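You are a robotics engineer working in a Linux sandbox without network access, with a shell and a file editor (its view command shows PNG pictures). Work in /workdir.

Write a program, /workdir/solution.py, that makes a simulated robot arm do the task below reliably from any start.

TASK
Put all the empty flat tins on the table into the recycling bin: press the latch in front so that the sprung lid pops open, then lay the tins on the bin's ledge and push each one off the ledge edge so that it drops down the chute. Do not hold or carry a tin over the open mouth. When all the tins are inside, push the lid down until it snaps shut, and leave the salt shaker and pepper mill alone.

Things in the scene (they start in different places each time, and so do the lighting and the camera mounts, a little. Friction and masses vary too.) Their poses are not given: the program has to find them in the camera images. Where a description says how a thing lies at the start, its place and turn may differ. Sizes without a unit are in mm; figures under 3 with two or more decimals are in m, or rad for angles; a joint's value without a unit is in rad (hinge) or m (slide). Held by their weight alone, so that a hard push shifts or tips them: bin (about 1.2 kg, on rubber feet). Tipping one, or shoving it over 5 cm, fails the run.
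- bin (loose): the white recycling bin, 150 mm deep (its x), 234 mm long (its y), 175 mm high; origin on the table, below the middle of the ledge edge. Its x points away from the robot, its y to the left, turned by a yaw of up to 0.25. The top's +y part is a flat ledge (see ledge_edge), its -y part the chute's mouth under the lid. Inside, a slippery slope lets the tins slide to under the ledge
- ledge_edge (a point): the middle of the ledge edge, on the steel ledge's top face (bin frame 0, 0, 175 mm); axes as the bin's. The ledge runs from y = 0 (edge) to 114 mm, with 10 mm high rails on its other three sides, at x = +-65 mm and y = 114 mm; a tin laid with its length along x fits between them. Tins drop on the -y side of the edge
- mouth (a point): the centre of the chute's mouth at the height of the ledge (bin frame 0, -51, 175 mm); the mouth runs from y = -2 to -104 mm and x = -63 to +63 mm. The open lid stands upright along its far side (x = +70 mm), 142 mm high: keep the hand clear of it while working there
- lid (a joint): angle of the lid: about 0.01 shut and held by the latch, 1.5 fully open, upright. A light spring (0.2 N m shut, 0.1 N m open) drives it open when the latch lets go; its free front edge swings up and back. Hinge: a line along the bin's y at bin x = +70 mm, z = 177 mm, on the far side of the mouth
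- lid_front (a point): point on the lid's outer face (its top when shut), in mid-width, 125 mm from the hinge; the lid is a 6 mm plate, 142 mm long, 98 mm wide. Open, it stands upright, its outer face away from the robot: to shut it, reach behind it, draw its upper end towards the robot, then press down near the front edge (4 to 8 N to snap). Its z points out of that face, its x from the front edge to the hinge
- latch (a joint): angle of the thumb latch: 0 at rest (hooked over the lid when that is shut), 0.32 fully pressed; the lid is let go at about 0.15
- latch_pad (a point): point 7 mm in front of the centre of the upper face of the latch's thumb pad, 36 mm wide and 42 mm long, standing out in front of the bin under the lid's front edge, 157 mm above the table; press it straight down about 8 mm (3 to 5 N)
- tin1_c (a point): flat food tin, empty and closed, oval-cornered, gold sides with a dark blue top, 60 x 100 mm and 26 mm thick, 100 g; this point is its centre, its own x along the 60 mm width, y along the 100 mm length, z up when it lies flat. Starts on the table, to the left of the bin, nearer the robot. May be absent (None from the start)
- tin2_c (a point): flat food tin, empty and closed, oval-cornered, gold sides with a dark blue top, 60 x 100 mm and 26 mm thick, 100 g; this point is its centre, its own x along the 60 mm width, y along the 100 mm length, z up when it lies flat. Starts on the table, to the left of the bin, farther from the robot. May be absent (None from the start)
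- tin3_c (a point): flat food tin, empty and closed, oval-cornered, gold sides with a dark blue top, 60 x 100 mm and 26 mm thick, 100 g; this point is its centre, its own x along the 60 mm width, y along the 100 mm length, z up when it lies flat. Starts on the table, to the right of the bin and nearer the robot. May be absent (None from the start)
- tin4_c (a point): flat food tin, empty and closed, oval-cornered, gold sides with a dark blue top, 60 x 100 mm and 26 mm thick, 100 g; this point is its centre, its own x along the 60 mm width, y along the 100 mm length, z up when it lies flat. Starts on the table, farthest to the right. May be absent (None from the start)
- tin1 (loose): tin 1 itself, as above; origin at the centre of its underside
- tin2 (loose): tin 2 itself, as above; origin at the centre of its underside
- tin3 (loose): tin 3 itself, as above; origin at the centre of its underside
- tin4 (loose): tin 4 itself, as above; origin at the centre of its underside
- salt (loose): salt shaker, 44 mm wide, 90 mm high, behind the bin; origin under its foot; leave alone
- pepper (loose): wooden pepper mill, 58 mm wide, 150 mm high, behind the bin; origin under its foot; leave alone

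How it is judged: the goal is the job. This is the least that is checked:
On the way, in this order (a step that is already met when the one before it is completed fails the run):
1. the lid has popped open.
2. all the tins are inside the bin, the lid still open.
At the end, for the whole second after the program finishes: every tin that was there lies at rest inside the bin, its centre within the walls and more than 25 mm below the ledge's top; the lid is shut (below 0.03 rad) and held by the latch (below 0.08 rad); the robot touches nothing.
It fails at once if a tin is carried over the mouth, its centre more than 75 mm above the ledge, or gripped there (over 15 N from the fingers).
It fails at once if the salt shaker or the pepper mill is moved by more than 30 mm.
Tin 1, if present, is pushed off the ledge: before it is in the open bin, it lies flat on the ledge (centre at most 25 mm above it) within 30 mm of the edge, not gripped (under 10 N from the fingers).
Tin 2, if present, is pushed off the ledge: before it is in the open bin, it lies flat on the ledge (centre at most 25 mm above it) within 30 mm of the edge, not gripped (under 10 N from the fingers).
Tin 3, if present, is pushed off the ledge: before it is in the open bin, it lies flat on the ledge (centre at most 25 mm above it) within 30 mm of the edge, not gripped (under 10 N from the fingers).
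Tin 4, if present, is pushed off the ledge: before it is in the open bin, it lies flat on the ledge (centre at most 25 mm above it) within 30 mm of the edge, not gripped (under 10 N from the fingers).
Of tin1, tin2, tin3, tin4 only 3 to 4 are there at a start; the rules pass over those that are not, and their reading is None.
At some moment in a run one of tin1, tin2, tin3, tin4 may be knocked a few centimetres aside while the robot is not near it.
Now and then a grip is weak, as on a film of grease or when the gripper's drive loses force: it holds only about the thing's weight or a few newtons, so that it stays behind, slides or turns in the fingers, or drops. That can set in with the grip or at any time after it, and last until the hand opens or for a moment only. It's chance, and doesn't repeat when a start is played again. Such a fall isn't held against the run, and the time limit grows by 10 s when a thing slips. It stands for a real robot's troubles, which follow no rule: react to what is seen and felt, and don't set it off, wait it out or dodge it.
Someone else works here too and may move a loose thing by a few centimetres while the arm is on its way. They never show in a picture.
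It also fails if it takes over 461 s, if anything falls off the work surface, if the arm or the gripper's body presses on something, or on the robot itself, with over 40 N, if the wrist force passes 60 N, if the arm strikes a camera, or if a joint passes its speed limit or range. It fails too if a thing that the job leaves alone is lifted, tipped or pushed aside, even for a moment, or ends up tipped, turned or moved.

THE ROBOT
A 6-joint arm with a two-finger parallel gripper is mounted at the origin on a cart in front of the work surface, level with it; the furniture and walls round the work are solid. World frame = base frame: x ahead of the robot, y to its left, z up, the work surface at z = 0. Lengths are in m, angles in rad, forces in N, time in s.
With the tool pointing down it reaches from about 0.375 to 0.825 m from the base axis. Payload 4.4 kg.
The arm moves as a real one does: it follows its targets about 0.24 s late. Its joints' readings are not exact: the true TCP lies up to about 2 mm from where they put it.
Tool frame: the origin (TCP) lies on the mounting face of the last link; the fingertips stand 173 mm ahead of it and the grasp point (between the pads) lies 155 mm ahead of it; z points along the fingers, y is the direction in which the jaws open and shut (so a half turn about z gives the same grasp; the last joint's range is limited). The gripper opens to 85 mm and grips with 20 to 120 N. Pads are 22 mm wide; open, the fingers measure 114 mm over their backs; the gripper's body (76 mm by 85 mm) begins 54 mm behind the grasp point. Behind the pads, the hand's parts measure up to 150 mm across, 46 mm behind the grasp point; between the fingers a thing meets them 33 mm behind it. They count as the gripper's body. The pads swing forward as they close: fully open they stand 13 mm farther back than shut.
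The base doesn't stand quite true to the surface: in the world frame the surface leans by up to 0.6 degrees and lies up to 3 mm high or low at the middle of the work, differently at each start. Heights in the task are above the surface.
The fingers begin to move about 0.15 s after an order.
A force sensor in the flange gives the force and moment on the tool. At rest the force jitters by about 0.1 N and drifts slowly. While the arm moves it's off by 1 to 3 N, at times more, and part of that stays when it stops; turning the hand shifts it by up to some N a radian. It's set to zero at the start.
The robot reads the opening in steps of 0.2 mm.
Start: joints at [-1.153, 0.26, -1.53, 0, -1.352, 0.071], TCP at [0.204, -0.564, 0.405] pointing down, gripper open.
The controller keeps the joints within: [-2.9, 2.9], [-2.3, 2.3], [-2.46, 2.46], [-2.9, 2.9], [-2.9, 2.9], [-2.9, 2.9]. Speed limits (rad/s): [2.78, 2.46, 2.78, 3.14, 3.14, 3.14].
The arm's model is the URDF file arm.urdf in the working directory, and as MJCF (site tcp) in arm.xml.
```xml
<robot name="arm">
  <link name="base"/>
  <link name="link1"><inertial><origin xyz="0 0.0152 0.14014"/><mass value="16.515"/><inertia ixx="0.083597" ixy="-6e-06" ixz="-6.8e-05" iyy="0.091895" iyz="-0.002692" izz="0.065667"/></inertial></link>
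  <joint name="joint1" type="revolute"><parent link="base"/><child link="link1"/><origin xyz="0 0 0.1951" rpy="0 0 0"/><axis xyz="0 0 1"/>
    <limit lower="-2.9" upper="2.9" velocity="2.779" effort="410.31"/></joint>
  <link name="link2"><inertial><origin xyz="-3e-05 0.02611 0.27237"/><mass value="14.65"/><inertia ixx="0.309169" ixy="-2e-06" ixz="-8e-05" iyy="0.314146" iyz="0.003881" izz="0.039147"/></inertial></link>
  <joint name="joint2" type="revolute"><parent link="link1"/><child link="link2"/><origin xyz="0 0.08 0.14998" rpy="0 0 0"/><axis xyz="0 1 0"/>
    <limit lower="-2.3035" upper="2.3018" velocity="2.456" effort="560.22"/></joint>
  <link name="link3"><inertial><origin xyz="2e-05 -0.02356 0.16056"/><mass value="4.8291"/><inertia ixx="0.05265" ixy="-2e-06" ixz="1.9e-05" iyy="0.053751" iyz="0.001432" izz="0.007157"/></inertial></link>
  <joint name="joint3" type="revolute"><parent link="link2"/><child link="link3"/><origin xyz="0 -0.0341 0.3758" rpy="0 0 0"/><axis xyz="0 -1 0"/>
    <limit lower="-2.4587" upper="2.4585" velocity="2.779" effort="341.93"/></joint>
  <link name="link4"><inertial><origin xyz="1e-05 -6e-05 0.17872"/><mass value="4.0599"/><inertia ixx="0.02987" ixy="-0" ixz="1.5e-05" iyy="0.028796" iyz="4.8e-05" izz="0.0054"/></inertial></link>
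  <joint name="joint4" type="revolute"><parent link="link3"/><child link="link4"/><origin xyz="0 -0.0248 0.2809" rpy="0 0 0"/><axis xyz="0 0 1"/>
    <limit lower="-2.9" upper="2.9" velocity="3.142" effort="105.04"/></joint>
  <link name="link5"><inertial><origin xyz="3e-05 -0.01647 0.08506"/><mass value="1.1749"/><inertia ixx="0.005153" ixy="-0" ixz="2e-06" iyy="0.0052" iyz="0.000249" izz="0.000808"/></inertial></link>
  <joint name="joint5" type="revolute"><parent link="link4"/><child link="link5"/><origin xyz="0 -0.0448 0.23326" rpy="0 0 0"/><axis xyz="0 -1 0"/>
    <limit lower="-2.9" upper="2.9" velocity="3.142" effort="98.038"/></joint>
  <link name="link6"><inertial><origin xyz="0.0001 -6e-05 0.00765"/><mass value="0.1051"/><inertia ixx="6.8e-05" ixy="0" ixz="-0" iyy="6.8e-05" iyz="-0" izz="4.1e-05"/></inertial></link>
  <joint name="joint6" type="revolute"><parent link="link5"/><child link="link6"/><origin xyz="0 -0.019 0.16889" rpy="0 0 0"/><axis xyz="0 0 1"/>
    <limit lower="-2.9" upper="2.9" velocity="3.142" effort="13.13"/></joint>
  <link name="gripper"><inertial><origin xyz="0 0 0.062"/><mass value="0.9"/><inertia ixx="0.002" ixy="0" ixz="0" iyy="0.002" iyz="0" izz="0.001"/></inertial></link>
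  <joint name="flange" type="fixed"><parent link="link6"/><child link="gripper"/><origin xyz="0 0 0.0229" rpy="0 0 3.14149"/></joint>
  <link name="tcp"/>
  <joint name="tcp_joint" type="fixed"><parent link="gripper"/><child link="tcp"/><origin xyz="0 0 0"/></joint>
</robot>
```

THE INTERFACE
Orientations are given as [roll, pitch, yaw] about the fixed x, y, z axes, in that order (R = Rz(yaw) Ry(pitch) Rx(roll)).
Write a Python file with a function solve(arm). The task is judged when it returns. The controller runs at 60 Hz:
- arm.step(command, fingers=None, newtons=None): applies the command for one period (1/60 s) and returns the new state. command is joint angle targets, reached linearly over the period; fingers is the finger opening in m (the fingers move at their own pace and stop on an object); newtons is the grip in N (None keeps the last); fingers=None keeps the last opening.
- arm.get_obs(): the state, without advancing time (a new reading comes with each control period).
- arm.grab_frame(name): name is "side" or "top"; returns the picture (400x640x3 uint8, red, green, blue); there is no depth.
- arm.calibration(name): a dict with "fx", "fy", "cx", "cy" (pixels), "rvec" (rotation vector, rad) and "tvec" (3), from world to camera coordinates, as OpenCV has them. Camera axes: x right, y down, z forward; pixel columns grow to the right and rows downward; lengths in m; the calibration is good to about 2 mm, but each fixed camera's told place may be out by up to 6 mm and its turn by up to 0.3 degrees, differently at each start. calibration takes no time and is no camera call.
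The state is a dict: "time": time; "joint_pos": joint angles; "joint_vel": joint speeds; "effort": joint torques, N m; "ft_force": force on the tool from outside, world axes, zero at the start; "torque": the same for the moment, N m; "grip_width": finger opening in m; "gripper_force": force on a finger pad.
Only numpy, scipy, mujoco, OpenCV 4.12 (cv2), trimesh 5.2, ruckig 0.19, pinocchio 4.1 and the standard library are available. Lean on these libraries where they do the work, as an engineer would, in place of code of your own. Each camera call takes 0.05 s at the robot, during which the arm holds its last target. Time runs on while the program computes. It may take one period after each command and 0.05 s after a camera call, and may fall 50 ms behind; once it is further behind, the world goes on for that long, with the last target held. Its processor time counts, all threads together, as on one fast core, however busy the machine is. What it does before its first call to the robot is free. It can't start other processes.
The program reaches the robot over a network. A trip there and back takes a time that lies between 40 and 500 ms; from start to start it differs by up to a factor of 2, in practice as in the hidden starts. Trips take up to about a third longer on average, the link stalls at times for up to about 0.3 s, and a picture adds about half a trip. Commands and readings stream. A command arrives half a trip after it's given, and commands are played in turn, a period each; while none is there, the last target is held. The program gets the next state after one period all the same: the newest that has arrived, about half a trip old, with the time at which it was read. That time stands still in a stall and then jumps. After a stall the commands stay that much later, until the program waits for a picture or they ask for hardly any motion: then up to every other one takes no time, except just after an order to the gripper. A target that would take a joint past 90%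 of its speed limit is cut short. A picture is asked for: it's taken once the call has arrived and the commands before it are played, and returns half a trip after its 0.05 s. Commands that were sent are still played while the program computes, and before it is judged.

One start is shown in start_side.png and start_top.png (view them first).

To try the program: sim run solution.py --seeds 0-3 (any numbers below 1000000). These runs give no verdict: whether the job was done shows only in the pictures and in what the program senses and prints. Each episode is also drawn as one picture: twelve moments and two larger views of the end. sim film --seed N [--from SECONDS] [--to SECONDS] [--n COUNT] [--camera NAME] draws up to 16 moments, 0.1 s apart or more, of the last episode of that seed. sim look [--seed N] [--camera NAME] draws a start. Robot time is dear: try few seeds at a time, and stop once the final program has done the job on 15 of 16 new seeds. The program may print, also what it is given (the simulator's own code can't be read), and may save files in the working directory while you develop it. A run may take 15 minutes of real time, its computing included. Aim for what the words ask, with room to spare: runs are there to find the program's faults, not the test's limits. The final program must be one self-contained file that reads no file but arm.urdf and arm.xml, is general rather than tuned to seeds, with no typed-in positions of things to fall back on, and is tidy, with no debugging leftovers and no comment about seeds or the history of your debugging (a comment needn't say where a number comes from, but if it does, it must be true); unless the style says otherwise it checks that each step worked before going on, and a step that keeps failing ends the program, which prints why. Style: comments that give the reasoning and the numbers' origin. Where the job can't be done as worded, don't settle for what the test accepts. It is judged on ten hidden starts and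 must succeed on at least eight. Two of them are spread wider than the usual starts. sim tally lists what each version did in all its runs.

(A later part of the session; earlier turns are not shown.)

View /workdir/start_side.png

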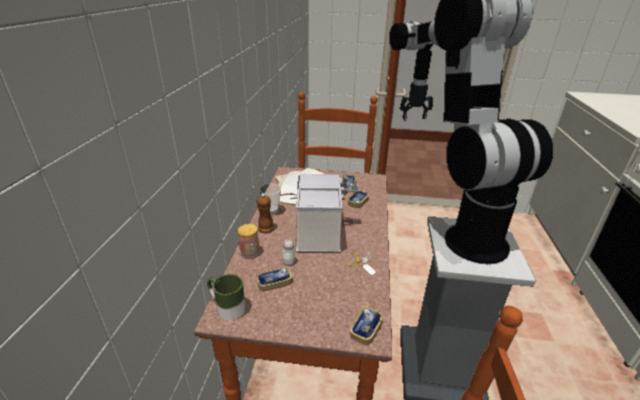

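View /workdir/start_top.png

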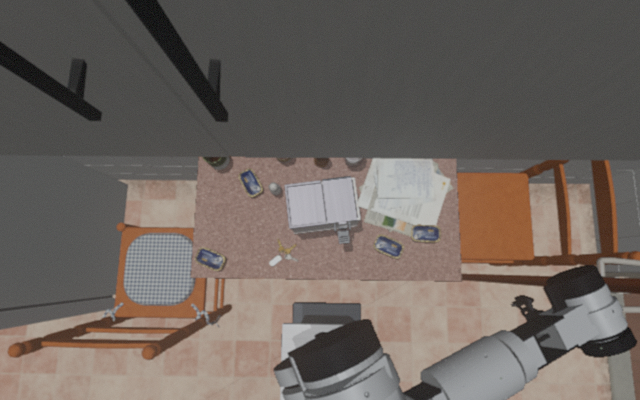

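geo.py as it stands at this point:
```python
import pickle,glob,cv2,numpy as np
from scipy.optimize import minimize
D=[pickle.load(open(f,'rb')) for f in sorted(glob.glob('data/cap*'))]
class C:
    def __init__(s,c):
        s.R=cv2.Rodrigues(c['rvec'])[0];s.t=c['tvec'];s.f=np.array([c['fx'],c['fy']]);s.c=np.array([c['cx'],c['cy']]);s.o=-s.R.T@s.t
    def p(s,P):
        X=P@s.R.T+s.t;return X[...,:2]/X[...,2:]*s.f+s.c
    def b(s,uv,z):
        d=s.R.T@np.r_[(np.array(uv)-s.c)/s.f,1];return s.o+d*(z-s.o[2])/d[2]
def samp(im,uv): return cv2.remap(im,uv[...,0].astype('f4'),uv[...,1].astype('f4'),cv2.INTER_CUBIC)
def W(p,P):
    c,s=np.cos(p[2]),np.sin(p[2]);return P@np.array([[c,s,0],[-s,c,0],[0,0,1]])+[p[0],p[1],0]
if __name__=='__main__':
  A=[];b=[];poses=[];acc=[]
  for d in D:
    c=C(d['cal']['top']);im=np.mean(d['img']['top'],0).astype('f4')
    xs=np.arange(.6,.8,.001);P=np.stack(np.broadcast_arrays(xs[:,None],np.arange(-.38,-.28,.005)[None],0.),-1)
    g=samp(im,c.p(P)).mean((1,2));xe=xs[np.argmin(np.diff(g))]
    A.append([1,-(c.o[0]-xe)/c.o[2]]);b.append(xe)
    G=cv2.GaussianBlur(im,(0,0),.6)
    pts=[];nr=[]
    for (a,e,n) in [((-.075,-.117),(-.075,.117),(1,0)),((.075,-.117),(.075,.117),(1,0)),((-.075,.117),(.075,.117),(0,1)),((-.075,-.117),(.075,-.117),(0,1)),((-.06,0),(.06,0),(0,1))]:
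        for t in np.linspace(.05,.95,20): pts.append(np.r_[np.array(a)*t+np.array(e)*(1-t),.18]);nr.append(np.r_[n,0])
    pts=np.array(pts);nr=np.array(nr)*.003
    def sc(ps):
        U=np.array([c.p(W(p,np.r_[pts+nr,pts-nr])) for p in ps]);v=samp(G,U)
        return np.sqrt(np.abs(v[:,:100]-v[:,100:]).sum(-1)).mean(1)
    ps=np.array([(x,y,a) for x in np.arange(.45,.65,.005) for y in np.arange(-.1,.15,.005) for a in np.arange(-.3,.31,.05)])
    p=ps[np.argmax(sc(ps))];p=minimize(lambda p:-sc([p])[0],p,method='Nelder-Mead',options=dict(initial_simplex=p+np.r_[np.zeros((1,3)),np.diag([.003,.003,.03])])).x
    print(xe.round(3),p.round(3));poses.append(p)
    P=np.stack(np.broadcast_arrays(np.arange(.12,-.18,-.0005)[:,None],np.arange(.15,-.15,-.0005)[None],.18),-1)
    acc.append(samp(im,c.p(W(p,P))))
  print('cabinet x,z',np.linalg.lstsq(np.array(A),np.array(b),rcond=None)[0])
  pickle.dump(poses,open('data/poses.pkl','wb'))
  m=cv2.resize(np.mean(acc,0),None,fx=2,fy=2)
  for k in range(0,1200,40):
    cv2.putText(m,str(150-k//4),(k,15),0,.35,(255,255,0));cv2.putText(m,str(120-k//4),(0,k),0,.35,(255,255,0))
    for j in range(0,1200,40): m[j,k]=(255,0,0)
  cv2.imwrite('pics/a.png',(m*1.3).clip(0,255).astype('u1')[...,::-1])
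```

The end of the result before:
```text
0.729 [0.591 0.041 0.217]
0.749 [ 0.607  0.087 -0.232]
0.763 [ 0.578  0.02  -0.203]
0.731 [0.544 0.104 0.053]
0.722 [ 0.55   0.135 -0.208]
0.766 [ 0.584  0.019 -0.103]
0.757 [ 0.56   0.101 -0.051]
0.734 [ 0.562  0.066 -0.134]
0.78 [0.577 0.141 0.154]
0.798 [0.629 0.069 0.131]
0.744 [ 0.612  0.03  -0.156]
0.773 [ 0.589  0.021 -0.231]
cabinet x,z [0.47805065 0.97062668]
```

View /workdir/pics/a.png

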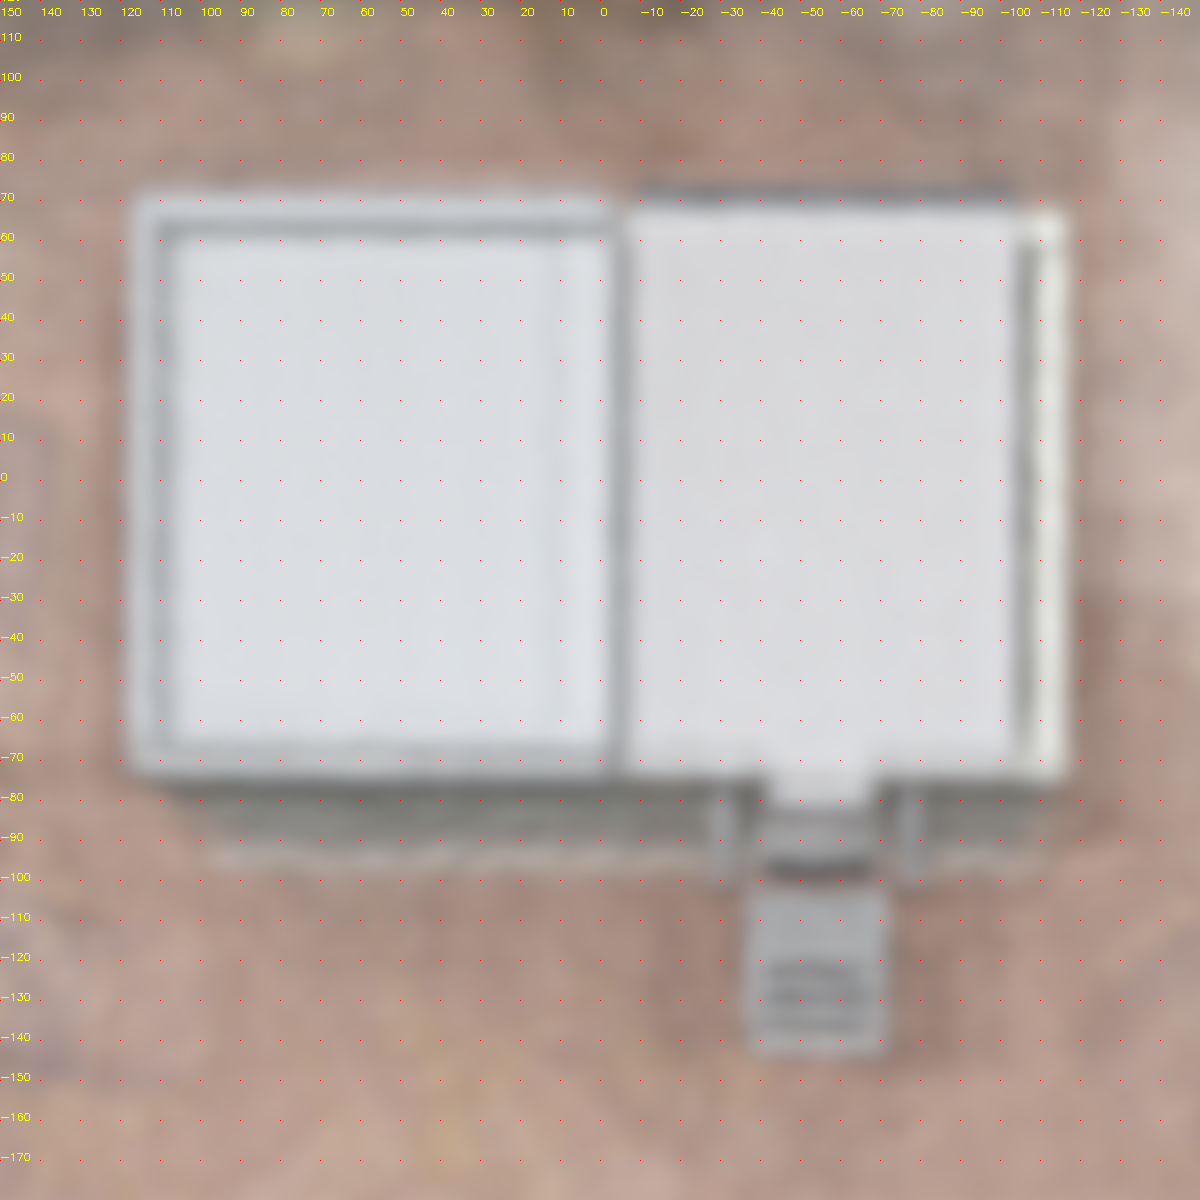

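```bash
cd /workdir; cat > ex1.py <<'E'
import numpy as np, pickle, mujoco
from scipy.spatial.transform import Rotation as Ro, Slerp
M=mujoco.MjModel.from_xml_path('arm.xml');Dd=mujoco.MjData(M)
def fk(q):
    Dd.qpos[:]=q;mujoco.mj_kinematics(M,Dd);R=Dd.site_xmat[0].reshape(3,3).copy();return Dd.site_xpos[0]+R[:,2]*.173,R
def ik(p,R,q):
    q=q.copy()
    for i in range(30):
        p0,R0=fk(q);e=np.r_[p-p0,Ro.from_matrix(R@R0.T).as_rotvec()]
        if np.abs(e).max()<1e-6:return q
        J=np.vstack([np.cross(Dd.xaxis,p0-Dd.xanchor).T,Dd.xaxis.T]);q+=np.linalg.solve(J,e)
    raise Exception('ik')
def down(yaw): return Ro.from_euler('xyz',[np.pi,0,yaw]).as_matrix()
def tilt(head,t,yaw): return Ro.from_rotvec(t*np.array([np.sin(head),-np.cos(head),0])).as_matrix()@down(yaw)
def solve(arm):
    S={'q':arm.get_obs()['joint_pos'].copy()};log=[];ims={}
    def st(q,**k):
        S['q']=q;o=arm.step(q,**k);log.append((o['time'],*fk(q)[0],*fk(o['joint_pos'])[0],*o['ft_force'],o['grip_width'],o['gripper_force']));return o
    def wait(t,**k):
        for i in range(int(t*60)):o=st(S['q'],**k)
        return o
    def mv(p,R,T):
        p0,R0=fk(S['q']);sl=Slerp([0,1],Ro.from_matrix([R0,R]));n=int(T*60)
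        for i in range(1,n+1):
            u=i/n;u=u**3*(10-15*u+6*u*u);st(ik(p0+(np.array(p)-p0)*u,sl(min(u,1)).as_matrix(),S['q']))
    def pic(k):
        o=wait(.8);ims[k]=(arm.grab_frame('top'),arm.grab_frame('side'),o);print(k,o['joint_pos'].round(2),o['ft_force'].round(1))
    print(fk(S['q']),Ro.from_matrix(fk(S['q'])[1]).as_euler('xyz'))
    y0=Ro.from_matrix(fk(S['q'])[1]).as_euler('xyz')[2]
    pic('home')
    mv([.42,-.35,.28],down(0),2.5);pic('d')
    mv([.55,-.3,.28],tilt(0.3,.8,0.3),2);pic('a');wait(1,fingers=0);pic('a0');wait(.3,fingers=.085)
    mv([.45,.05,.28],tilt(1.5,.9,1.5),3);pic('b')
    mv([.45,.35,.28],tilt(1.5,.9,1.5),2);pic('c');wait(1,fingers=0);pic('c0')
    mv([.42,.15,.28],down(0),2.5)
    mv([.40,-.05,.28],down(0),1.5);mv([.38,-.05,.012],down(0),2);wait(1)
    f0=arm.get_obs()['ft_force'][2];p=np.array([.38,-.05,.012])
    for i in range(900):
        p[2]-=.002/60;o=st(ik(p,down(0),S['q']))
        if o['ft_force'][2]-f0>8:break
    wait(1);mv([.38,-.05,.25],down(0),2)
    b=[.591,.041,.217];c,s=np.cos(b[2]),np.sin(b[2]);x,y=b[0]-.129*c+.052*s,b[1]-.129*s-.052*c
    mv([x,y,.25],down(b[2]),1.5);mv([x,y,.167],down(b[2]),1.5);pic('pre');mv([x,y,.147],down(b[2]),4);pic('press');mv([x,y,.25],down(b[2]),1.5)
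    mv([.35,-.3,.28],down(0),2);mv([.2,-.56,.25],down(0),2);pic('open')
    pickle.dump((np.array(log),ims,{n:arm.calibration(n) for n in('side','top')}),open('data/ex1.pkl','wb'))
E
python - <<'E'
import ex1,numpy as np
from ex1 import *
q=np.array([-1.153, 0.26, -1.53, 0, -1.352, 0.071]);print(Ro.from_matrix(fk(q)[1]).as_euler('xyz'))
class A:
    q=q;t=0;mx=0
    def get_obs(s):return dict(joint_pos=s.q,time=s.t,ft_force=np.zeros(3),grip_width=0,gripper_force=0)
    def step(s,q,**k):s.mx=max(s.mx,abs(q-s.q).max()*60);s.q=q;s.t+=1/60;return s.get_obs()
    def grab_frame(s,n):print(s.mx);return 0
    def calibration(s,n):return 0
solve(A())
E
```

```text
[ 3.14156380e+00  4.06323089e-04 -1.22389735e+00]
(array([ 0.20373912, -0.56418009,  0.23165405]), array([[ 3.39983117e-01, -9.40431525e-01, -1.65279708e-04],
       [-9.40431452e-01, -3.39983156e-01,  3.72308618e-04],
       [-4.06323078e-04,  2.88555911e-05, -9.99999917e-01]])) [ 3.14156380e+00  4.06323089e-04 -1.22389735e+00]
0
0
home [-1.15  0.26 -1.53  0.   -1.35  0.07] [0. 0. 0.]
0.507404345539828
0.507404345539828
d [-0.62  0.1  -1.62 -0.   -1.43 -0.62] [0. 0. 0.]
0.8804488745276773
0.8804488745276773
a [-0.85  0.   -1.85  0.84 -1.08 -1.49] [0. 0. 0.]
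0.8804488745276773
0.8804488745276773
a0 [-0.85  0.   -1.85  0.84 -1.08 -1.49] [0. 0. 0.]
0.8804488745276773
0.8804488745276773
b [-0.45  0.05 -1.86  0.82 -1.64 -2.07] [0. 0. 0.]
0.8804488745276773
0.8804488745276773
c [ 0.19 -0.1  -1.99  0.96 -1.18 -1.68] [0. 0. 0.]
0.8804488745276773
0.8804488745276773
c0 [ 0.19 -0.1  -1.99  0.96 -1.18 -1.68] [0. 0. 0.]
1.8460577731584205
1.8460577731584205
pre [ 0.01 -0.01 -1.95 -0.   -1.19 -0.21] [0. 0. 0.]
1.8460577731584205
1.8460577731584205
press [ 0.01  0.02 -1.97 -0.   -1.15 -0.21] [0. 0. 0.]
1.8460577731584205
1.8460577731584205
open [-1.16  0.24 -1.52 -0.   -1.38 -1.16] [0. 0. 0.]
```

```bash
cd /workdir; time sim run ex1.py --seeds 0; python - <<'E'
import pickle,cv2,numpy as np
from geo import C
from ex1 import fk
log,ims,cal=pickle.load(open('data/ex1.pkl','rb'))
rows=[]
for j,n in enumerate(('top','side')):
    c=C(cal[n]);r=[]
    for k in ['d','a','a0','b','c','c0','pre','press']:
        p,R=fk(ims[k][2]['joint_pos']);u=c.p(p)
        r.append(cv2.resize(cv2.getRectSubPix(ims[k][j],(80,80),tuple(u)),None,fx=6,fy=6,interpolation=cv2.INTER_CUBIC));cv2.circle(r[-1],(240,240),2,(255,0,0),-1)
    rows+=[np.hstack(r[:4]),np.hstack(r[4:])]
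cv2.imwrite('pics/a.png',np.vstack(rows)[...,::-1])
cv2.imwrite('pics/b.png',np.hstack([cv2.resize(ims['open'][0][130:280,240:400],None,fx=5,fy=5,interpolation=2),cv2.resize(ims['open'][1][120:270,240:400],None,fx=5,fy=5,interpolation=2)])[...,::-1])
np.set_printoptions(precision=4,suppress=True,linewidth=200)
m=log[:,3]<.006;print(log[m][::8][:,[0,3,6,7,8,9]])
m=(log[:,3]<.165)&(log[:,1]>.45);print(log[m][::10][:,[0,3,6,7,8,9]])
i=np.argmax(log[:,10]<.08);print(log[i-10:i+70:6][:,[0,10,11]])
E
```

View /workdir/pics/a.png

View /workdir/pics/b.png

```text
seed 0: ran (60.64 s)
  peaks (forces smoothed over 0.04 s; joint_speed as a share of its limit): {'wrist_N': 58.88, 'joint_speed': 0.54}; upsets: ['tin2 knocked at 49.5 s']
  printed:
    (array([ 0.20381104, -0.56398972,  0.23113626]), array([[ 3.39890056e-01, -9.40465113e-01, -3.48276093e-04],
           [-9.40464605e-01, -3.39890235e-01,  9.77426672e-04],
           [-1.03761133e-03, -4.67626786e-06, -9.99999462e-01]])) [-3.14158798e+00  1.03761151e-03 -1.22399614e+00]
    home [-1.15  0.26 -1.53  0.   -1.35  0.07] [ 0.1 -0.1  0.2]
    d [-0.62  0.1  -1.62  0.   -1.43 -0.62] [-11.6  -5.1  -0.2]
    a [-0.85 -0.   -1.85  0.84 -1.08 -1.49] [-9.5 -6.9 -6. ]
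    a0 [-0.85  0.   -1.85  0.84 -1.08 -1.49] [-9.3 -6.8 -5.5]
    b [-0.45  0.05 -1.86  0.82 -1.64 -2.07] [ -7.4 -15.   -6.9]
    c [ 0.18 -0.1  -1.99  0.96 -1.18 -1.68] [ -8.  -14.4  -6.2]
    c0 [ 0.19 -0.1  -1.99  0.96 -1.18 -1.68] [ -7.5 -14.   -7. ]
    pre [ 0.01 -0.01 -1.95 -0.   -1.19 -0.21] [-11.8  -6.4   0. ]
    press [ 0.01  0.02 -1.97 -0.   -1.15 -0.21] [-11.6  -7.    0.7]
    open [-1.15  0.23 -1.52 -0.   -1.38 -1.16] [-10.   -3.8  -0.2]
seed 0 drawn, picture: /workdir/pics/film_13_0.png
1 run
[[ 35.5667   0.006    0.0069 -10.8328  -5.0874   0.3432]
 [ 35.6917   0.0057   0.0067 -10.6353  -4.9553   0.2909]
 [ 35.8333   0.0054   0.0065 -11.16    -4.7224   0.3363]
 [ 35.9583   0.0052   0.0062 -11.0976  -4.8661   0.4897]
 [ 36.1      0.0049   0.006  -11.0344  -5.0366   0.868 ]
 [ 36.225    0.0046   0.0057 -10.6812  -4.7772   0.6856]
 [ 36.3667   0.0044   0.0055 -10.9259  -4.8685   0.5299]
 [ 36.4917   0.0041   0.0052 -11.2308  -4.8412   0.3582]
 [ 36.6333   0.0038   0.005  -11.1353  -4.5734   0.7073]
 [ 36.7667   0.0036   0.0047 -11.2828  -4.7986   0.4052]
 [ 36.8917   0.0033   0.0045 -10.9833  -4.6449   0.6325]
 [ 37.0333   0.003    0.0042 -10.7514  -4.7821   0.1456]
 [ 37.1583   0.0028   0.004  -10.9911  -4.5706   0.7646]
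 [ 37.3      0.0025   0.0037 -10.7946  -5.0755   0.5677]
 [ 37.4333   0.0022   0.0035 -10.6816  -5.0529   0.8051]
 [ 37.5667   0.002    0.0032 -10.7103  -5.2482   0.3442]
 [ 37.7      0.0017   0.003  -11.6867  -4.9364   4.8884]
 [ 37.825    0.0017   0.0029 -13.2575  -4.0446  20.8888]
 [ 37.9667   0.0017   0.0029 -15.7988  -3.7484  29.3955]
 [ 38.1      0.0017   0.0028 -17.6059  -3.0223  44.3484]
 [ 38.2333   0.0017   0.0028 -19.3455  -2.7669  53.158 ]
 [ 38.3667   0.0017   0.0028 -19.8021  -2.6555  56.7356]
 [ 38.5      0.0017   0.0028 -20.3217  -2.4616  57.9154]
 [ 38.6333   0.0017   0.0028 -20.6686  -2.2263  58.4383]
 [ 38.7667   0.0017   0.0028 -20.5291  -2.4483  58.6088]
 [ 38.9      0.0033   0.0028 -20.5507  -2.3923  58.7732]]
[[ 46.7      0.1649   0.167  -12.0844  -6.5891   0.2251]
 [ 46.8583   0.164    0.167  -11.6106  -6.4488   0.1903]
 [ 47.025    0.1628   0.1662 -11.8381  -6.7532  -0.0113]
 [ 47.1917   0.1615   0.1648 -11.6768  -6.021    0.0943]
 [ 47.3667   0.1601   0.1644 -11.8519  -6.5666   0.5657]
 [ 47.525    0.1586   0.1639 -11.6865  -6.3726  -0.2996]
 [ 47.6917   0.157    0.1621 -11.8507  -6.7203   0.439 ]
 [ 47.8583   0.1554   0.1609 -11.3897  -6.5038   0.4034]
 [ 48.025    0.1539   0.1595 -11.0762  -6.3554   0.6715]
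 [ 48.2      0.1525   0.1579 -11.707   -6.81     0.4166]
 [ 48.3667   0.1512   0.1564 -11.9016  -6.7106   0.3074]
 [ 48.5333   0.15     0.1548 -12.3103  -6.9663   0.4827]
 [ 48.6917   0.1491   0.1534 -11.3735  -6.6487   0.6234]
 [ 48.8667   0.1483   0.152  -11.3833  -6.6021   0.7045]
 [ 49.0333   0.1477   0.1508 -11.3088  -6.5764   0.8313]
 [ 49.2      0.1473   0.1497 -12.3218  -6.1805   0.738 ]
 [ 49.3667   0.1471   0.1488 -11.7818  -6.234    0.8968]
 [ 49.5333   0.147    0.1481 -11.9569  -6.7256   0.619 ]
 [ 49.7      0.147    0.1476 -11.5484  -6.8576   0.4354]
 [ 49.8667   0.147    0.1473 -11.6262  -6.6152   0.3777]
 [ 50.0333   0.147    0.1471 -11.633   -6.8518   0.3745]
 [ 50.1917   0.147    0.1471 -11.6123  -6.8792   0.4466]
 [ 50.3667   0.147    0.147  -11.509   -6.7908   0.5952]
 [ 51.7083   0.147    0.147  -11.419   -6.6492   0.1515]
 [ 51.8833   0.149    0.147  -11.4124  -6.6873   0.3402]
 [ 52.05     0.1571   0.147  -11.6659  -6.7511   0.1712]]
[[10.6833  0.0855  0.    ]
 [10.775   0.0855  0.    ]
 [10.8833  0.0742  0.    ]
 [10.975   0.0615  0.    ]
 [11.0833  0.0453  0.    ]
 [11.1833  0.0296  0.    ]
 [11.275   0.0149  0.    ]
 [11.375   0.0007  0.    ]
 [11.475   0.      0.    ]
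 [11.575   0.      0.    ]
 [11.6833  0.      0.    ]
 [11.775   0.      0.    ]
 [11.8833  0.      0.    ]
 [11.975   0.      0.    ]]

real	1m42.785s
user	0m0.032s
sys	0m0.025s
```

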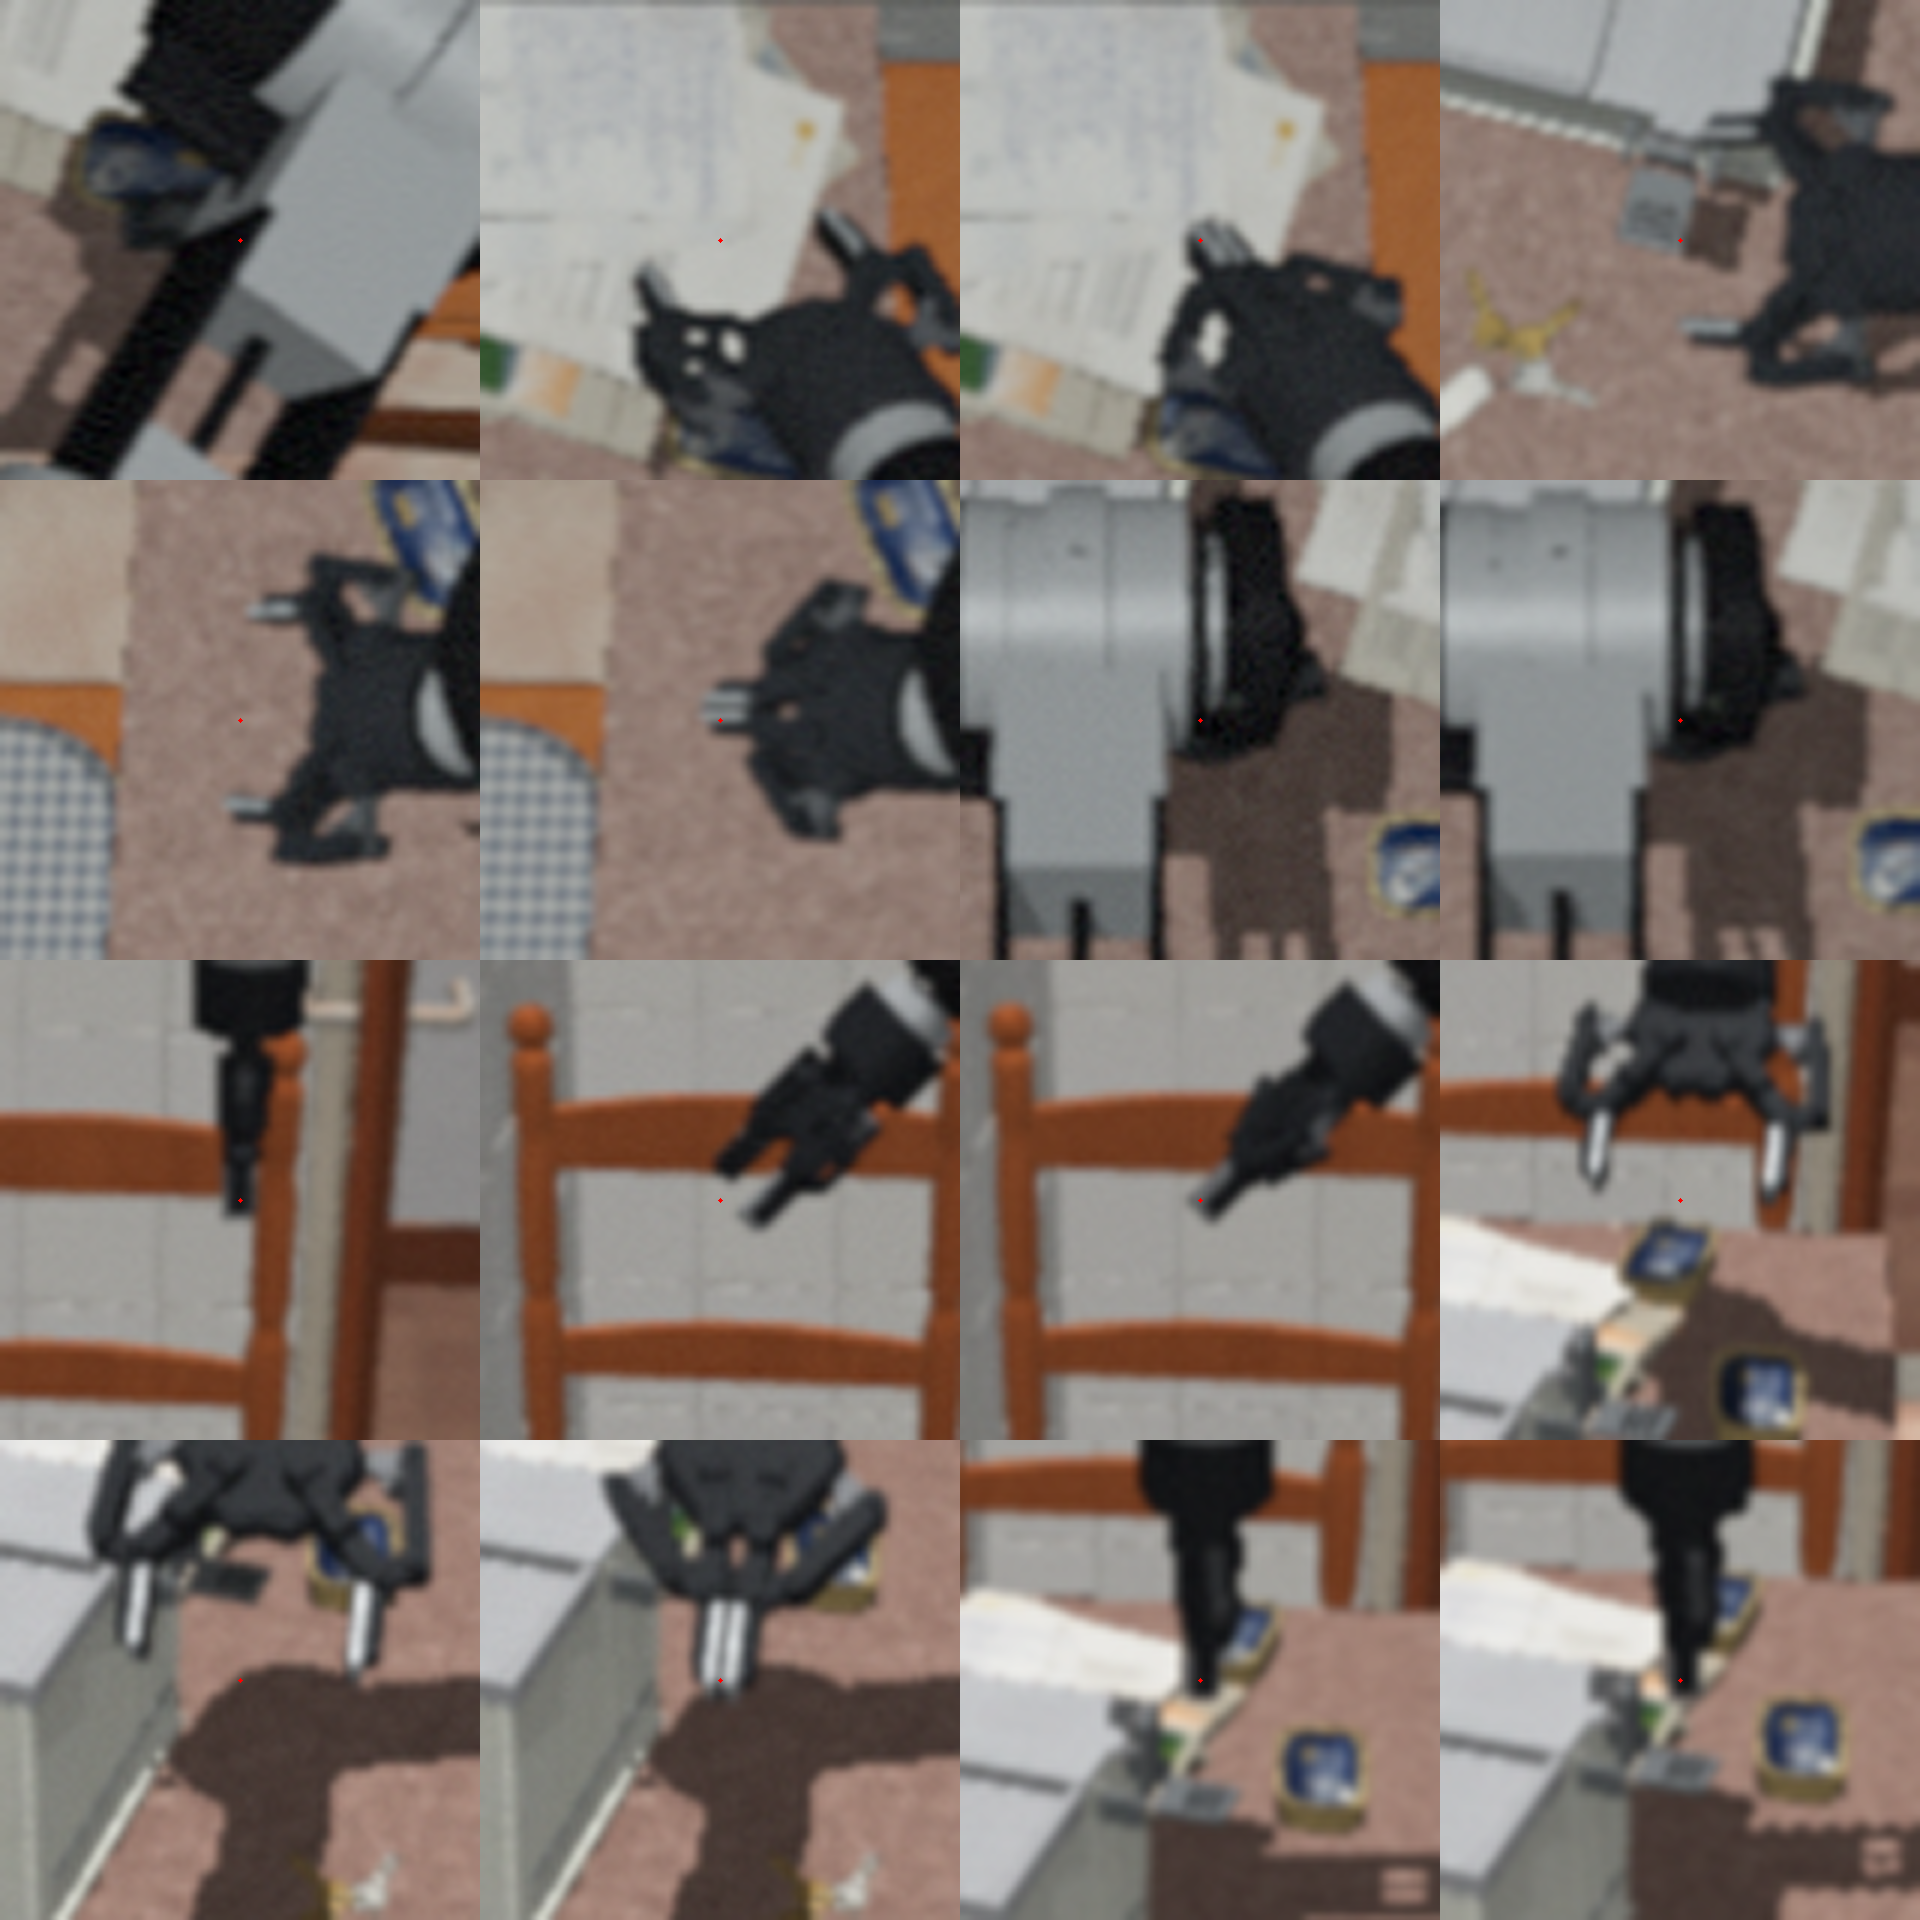

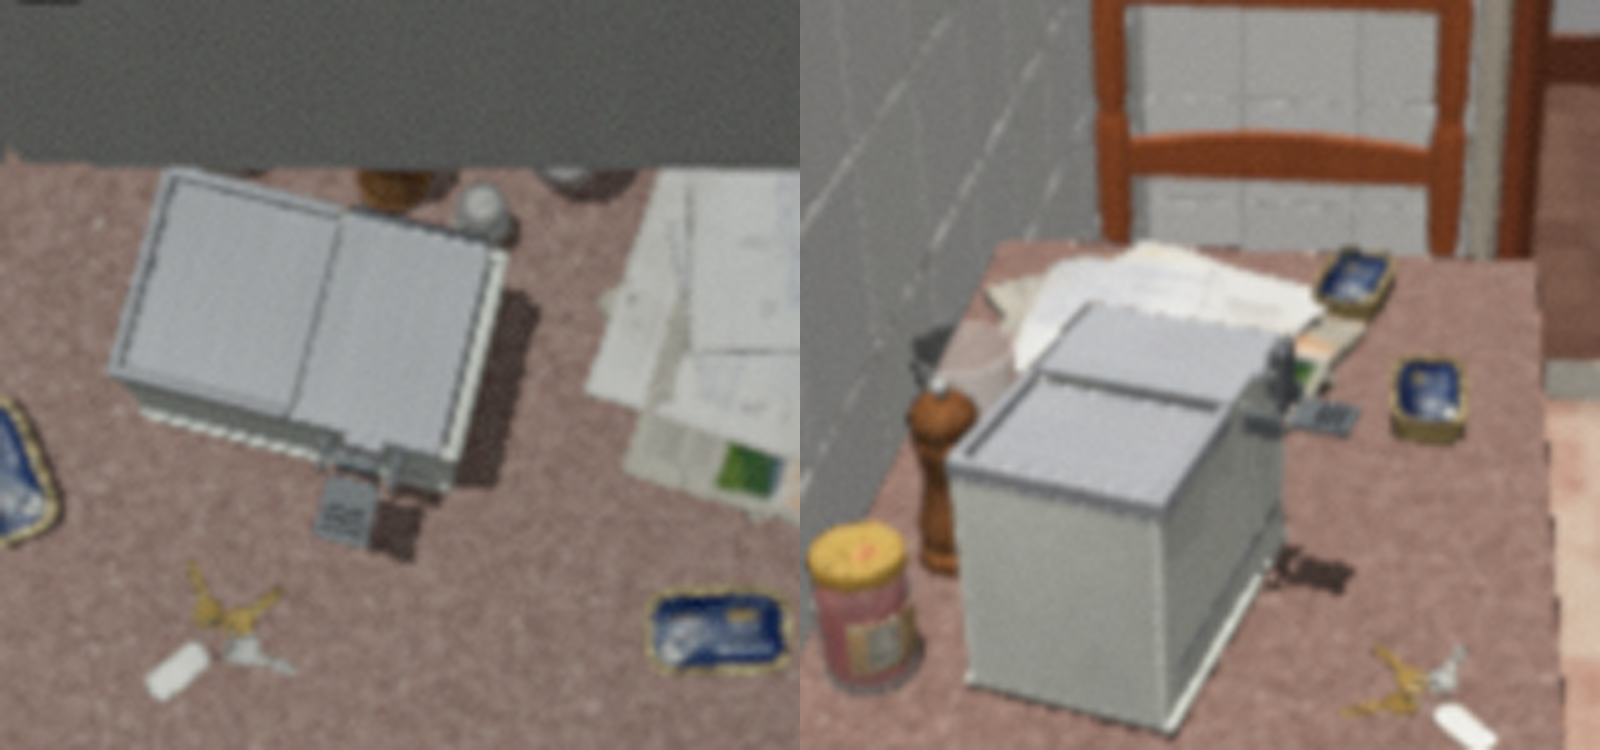

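```bash
cd /workdir; python - <<'E'
import pickle,cv2,numpy as np
from geo import *
from ex1 import fk
log,ims,cal=pickle.load(open('data/ex1.pkl','rb'))
r=[]
for j,n,k in [(1,'side','c'),(1,'side','c0'),(0,'top','b'),(0,'top','a0')]:
    c=C(cal[n]);p,R=fk(ims[k][2]['joint_pos']);s=np.sign((c.o-p)@R[:,0])
    P=np.stack(np.broadcast_arrays(s*.011,np.arange(-.09,.09,.00025)[None],np.arange(-.15,.02,.00025)[:,None]),-1)
    m=samp(ims[k][j].astype('f4'),c.p(p+P@R.T));m=255*(m.clip(0,255)/255)**.6
    for a in range(0,720,40):
        cv2.putText(m,str(a//4-90),(a,12),0,.35,(255,255,0));cv2.putText(m,str(a//4-150),(0,a),0,.35,(255,255,0))
        for b in range(0,680,40): cv2.circle(m,(a,b),1,(255,0,0))
    r.append(m)
cv2.imwrite('pics/a.png',np.vstack([np.hstack(r[:2]),np.hstack(r[2:])]).astype('u1')[...,::-1])
poses=pickle.load(open('data/poses.pkl','rb'));r=[]
for d,p in zip(D,poses):
    c=C(d['cal']['side']);im=np.mean(d['img']['side'],0).astype('f4');u=c.p(W(p,np.array([0,.05,.11])))
    m=cv2.resize(cv2.getRectSubPix(im,(96,96),tuple(u)),None,fx=5,fy=5,interpolation=2)
    for P in [(x,y,z) for x in(-.074,.074) for y,z in((.120,.185),(.120,.172),(.117,0),(-.002,.185),(-.114,.175))]:
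        cv2.circle(m,tuple(((c.p(W(p,np.array(P)))-u+48)*5).astype(int)),2,(255,0,0),-1)
    r.append(m)
cv2.imwrite('pics/b.png',np.vstack([np.hstack(r[i:i+4]) for i in(0,4,8)]).clip(0,255).astype('u1')[...,::-1])
E
```

View /workdir/pics/a.png

View /workdir/pics/b.png

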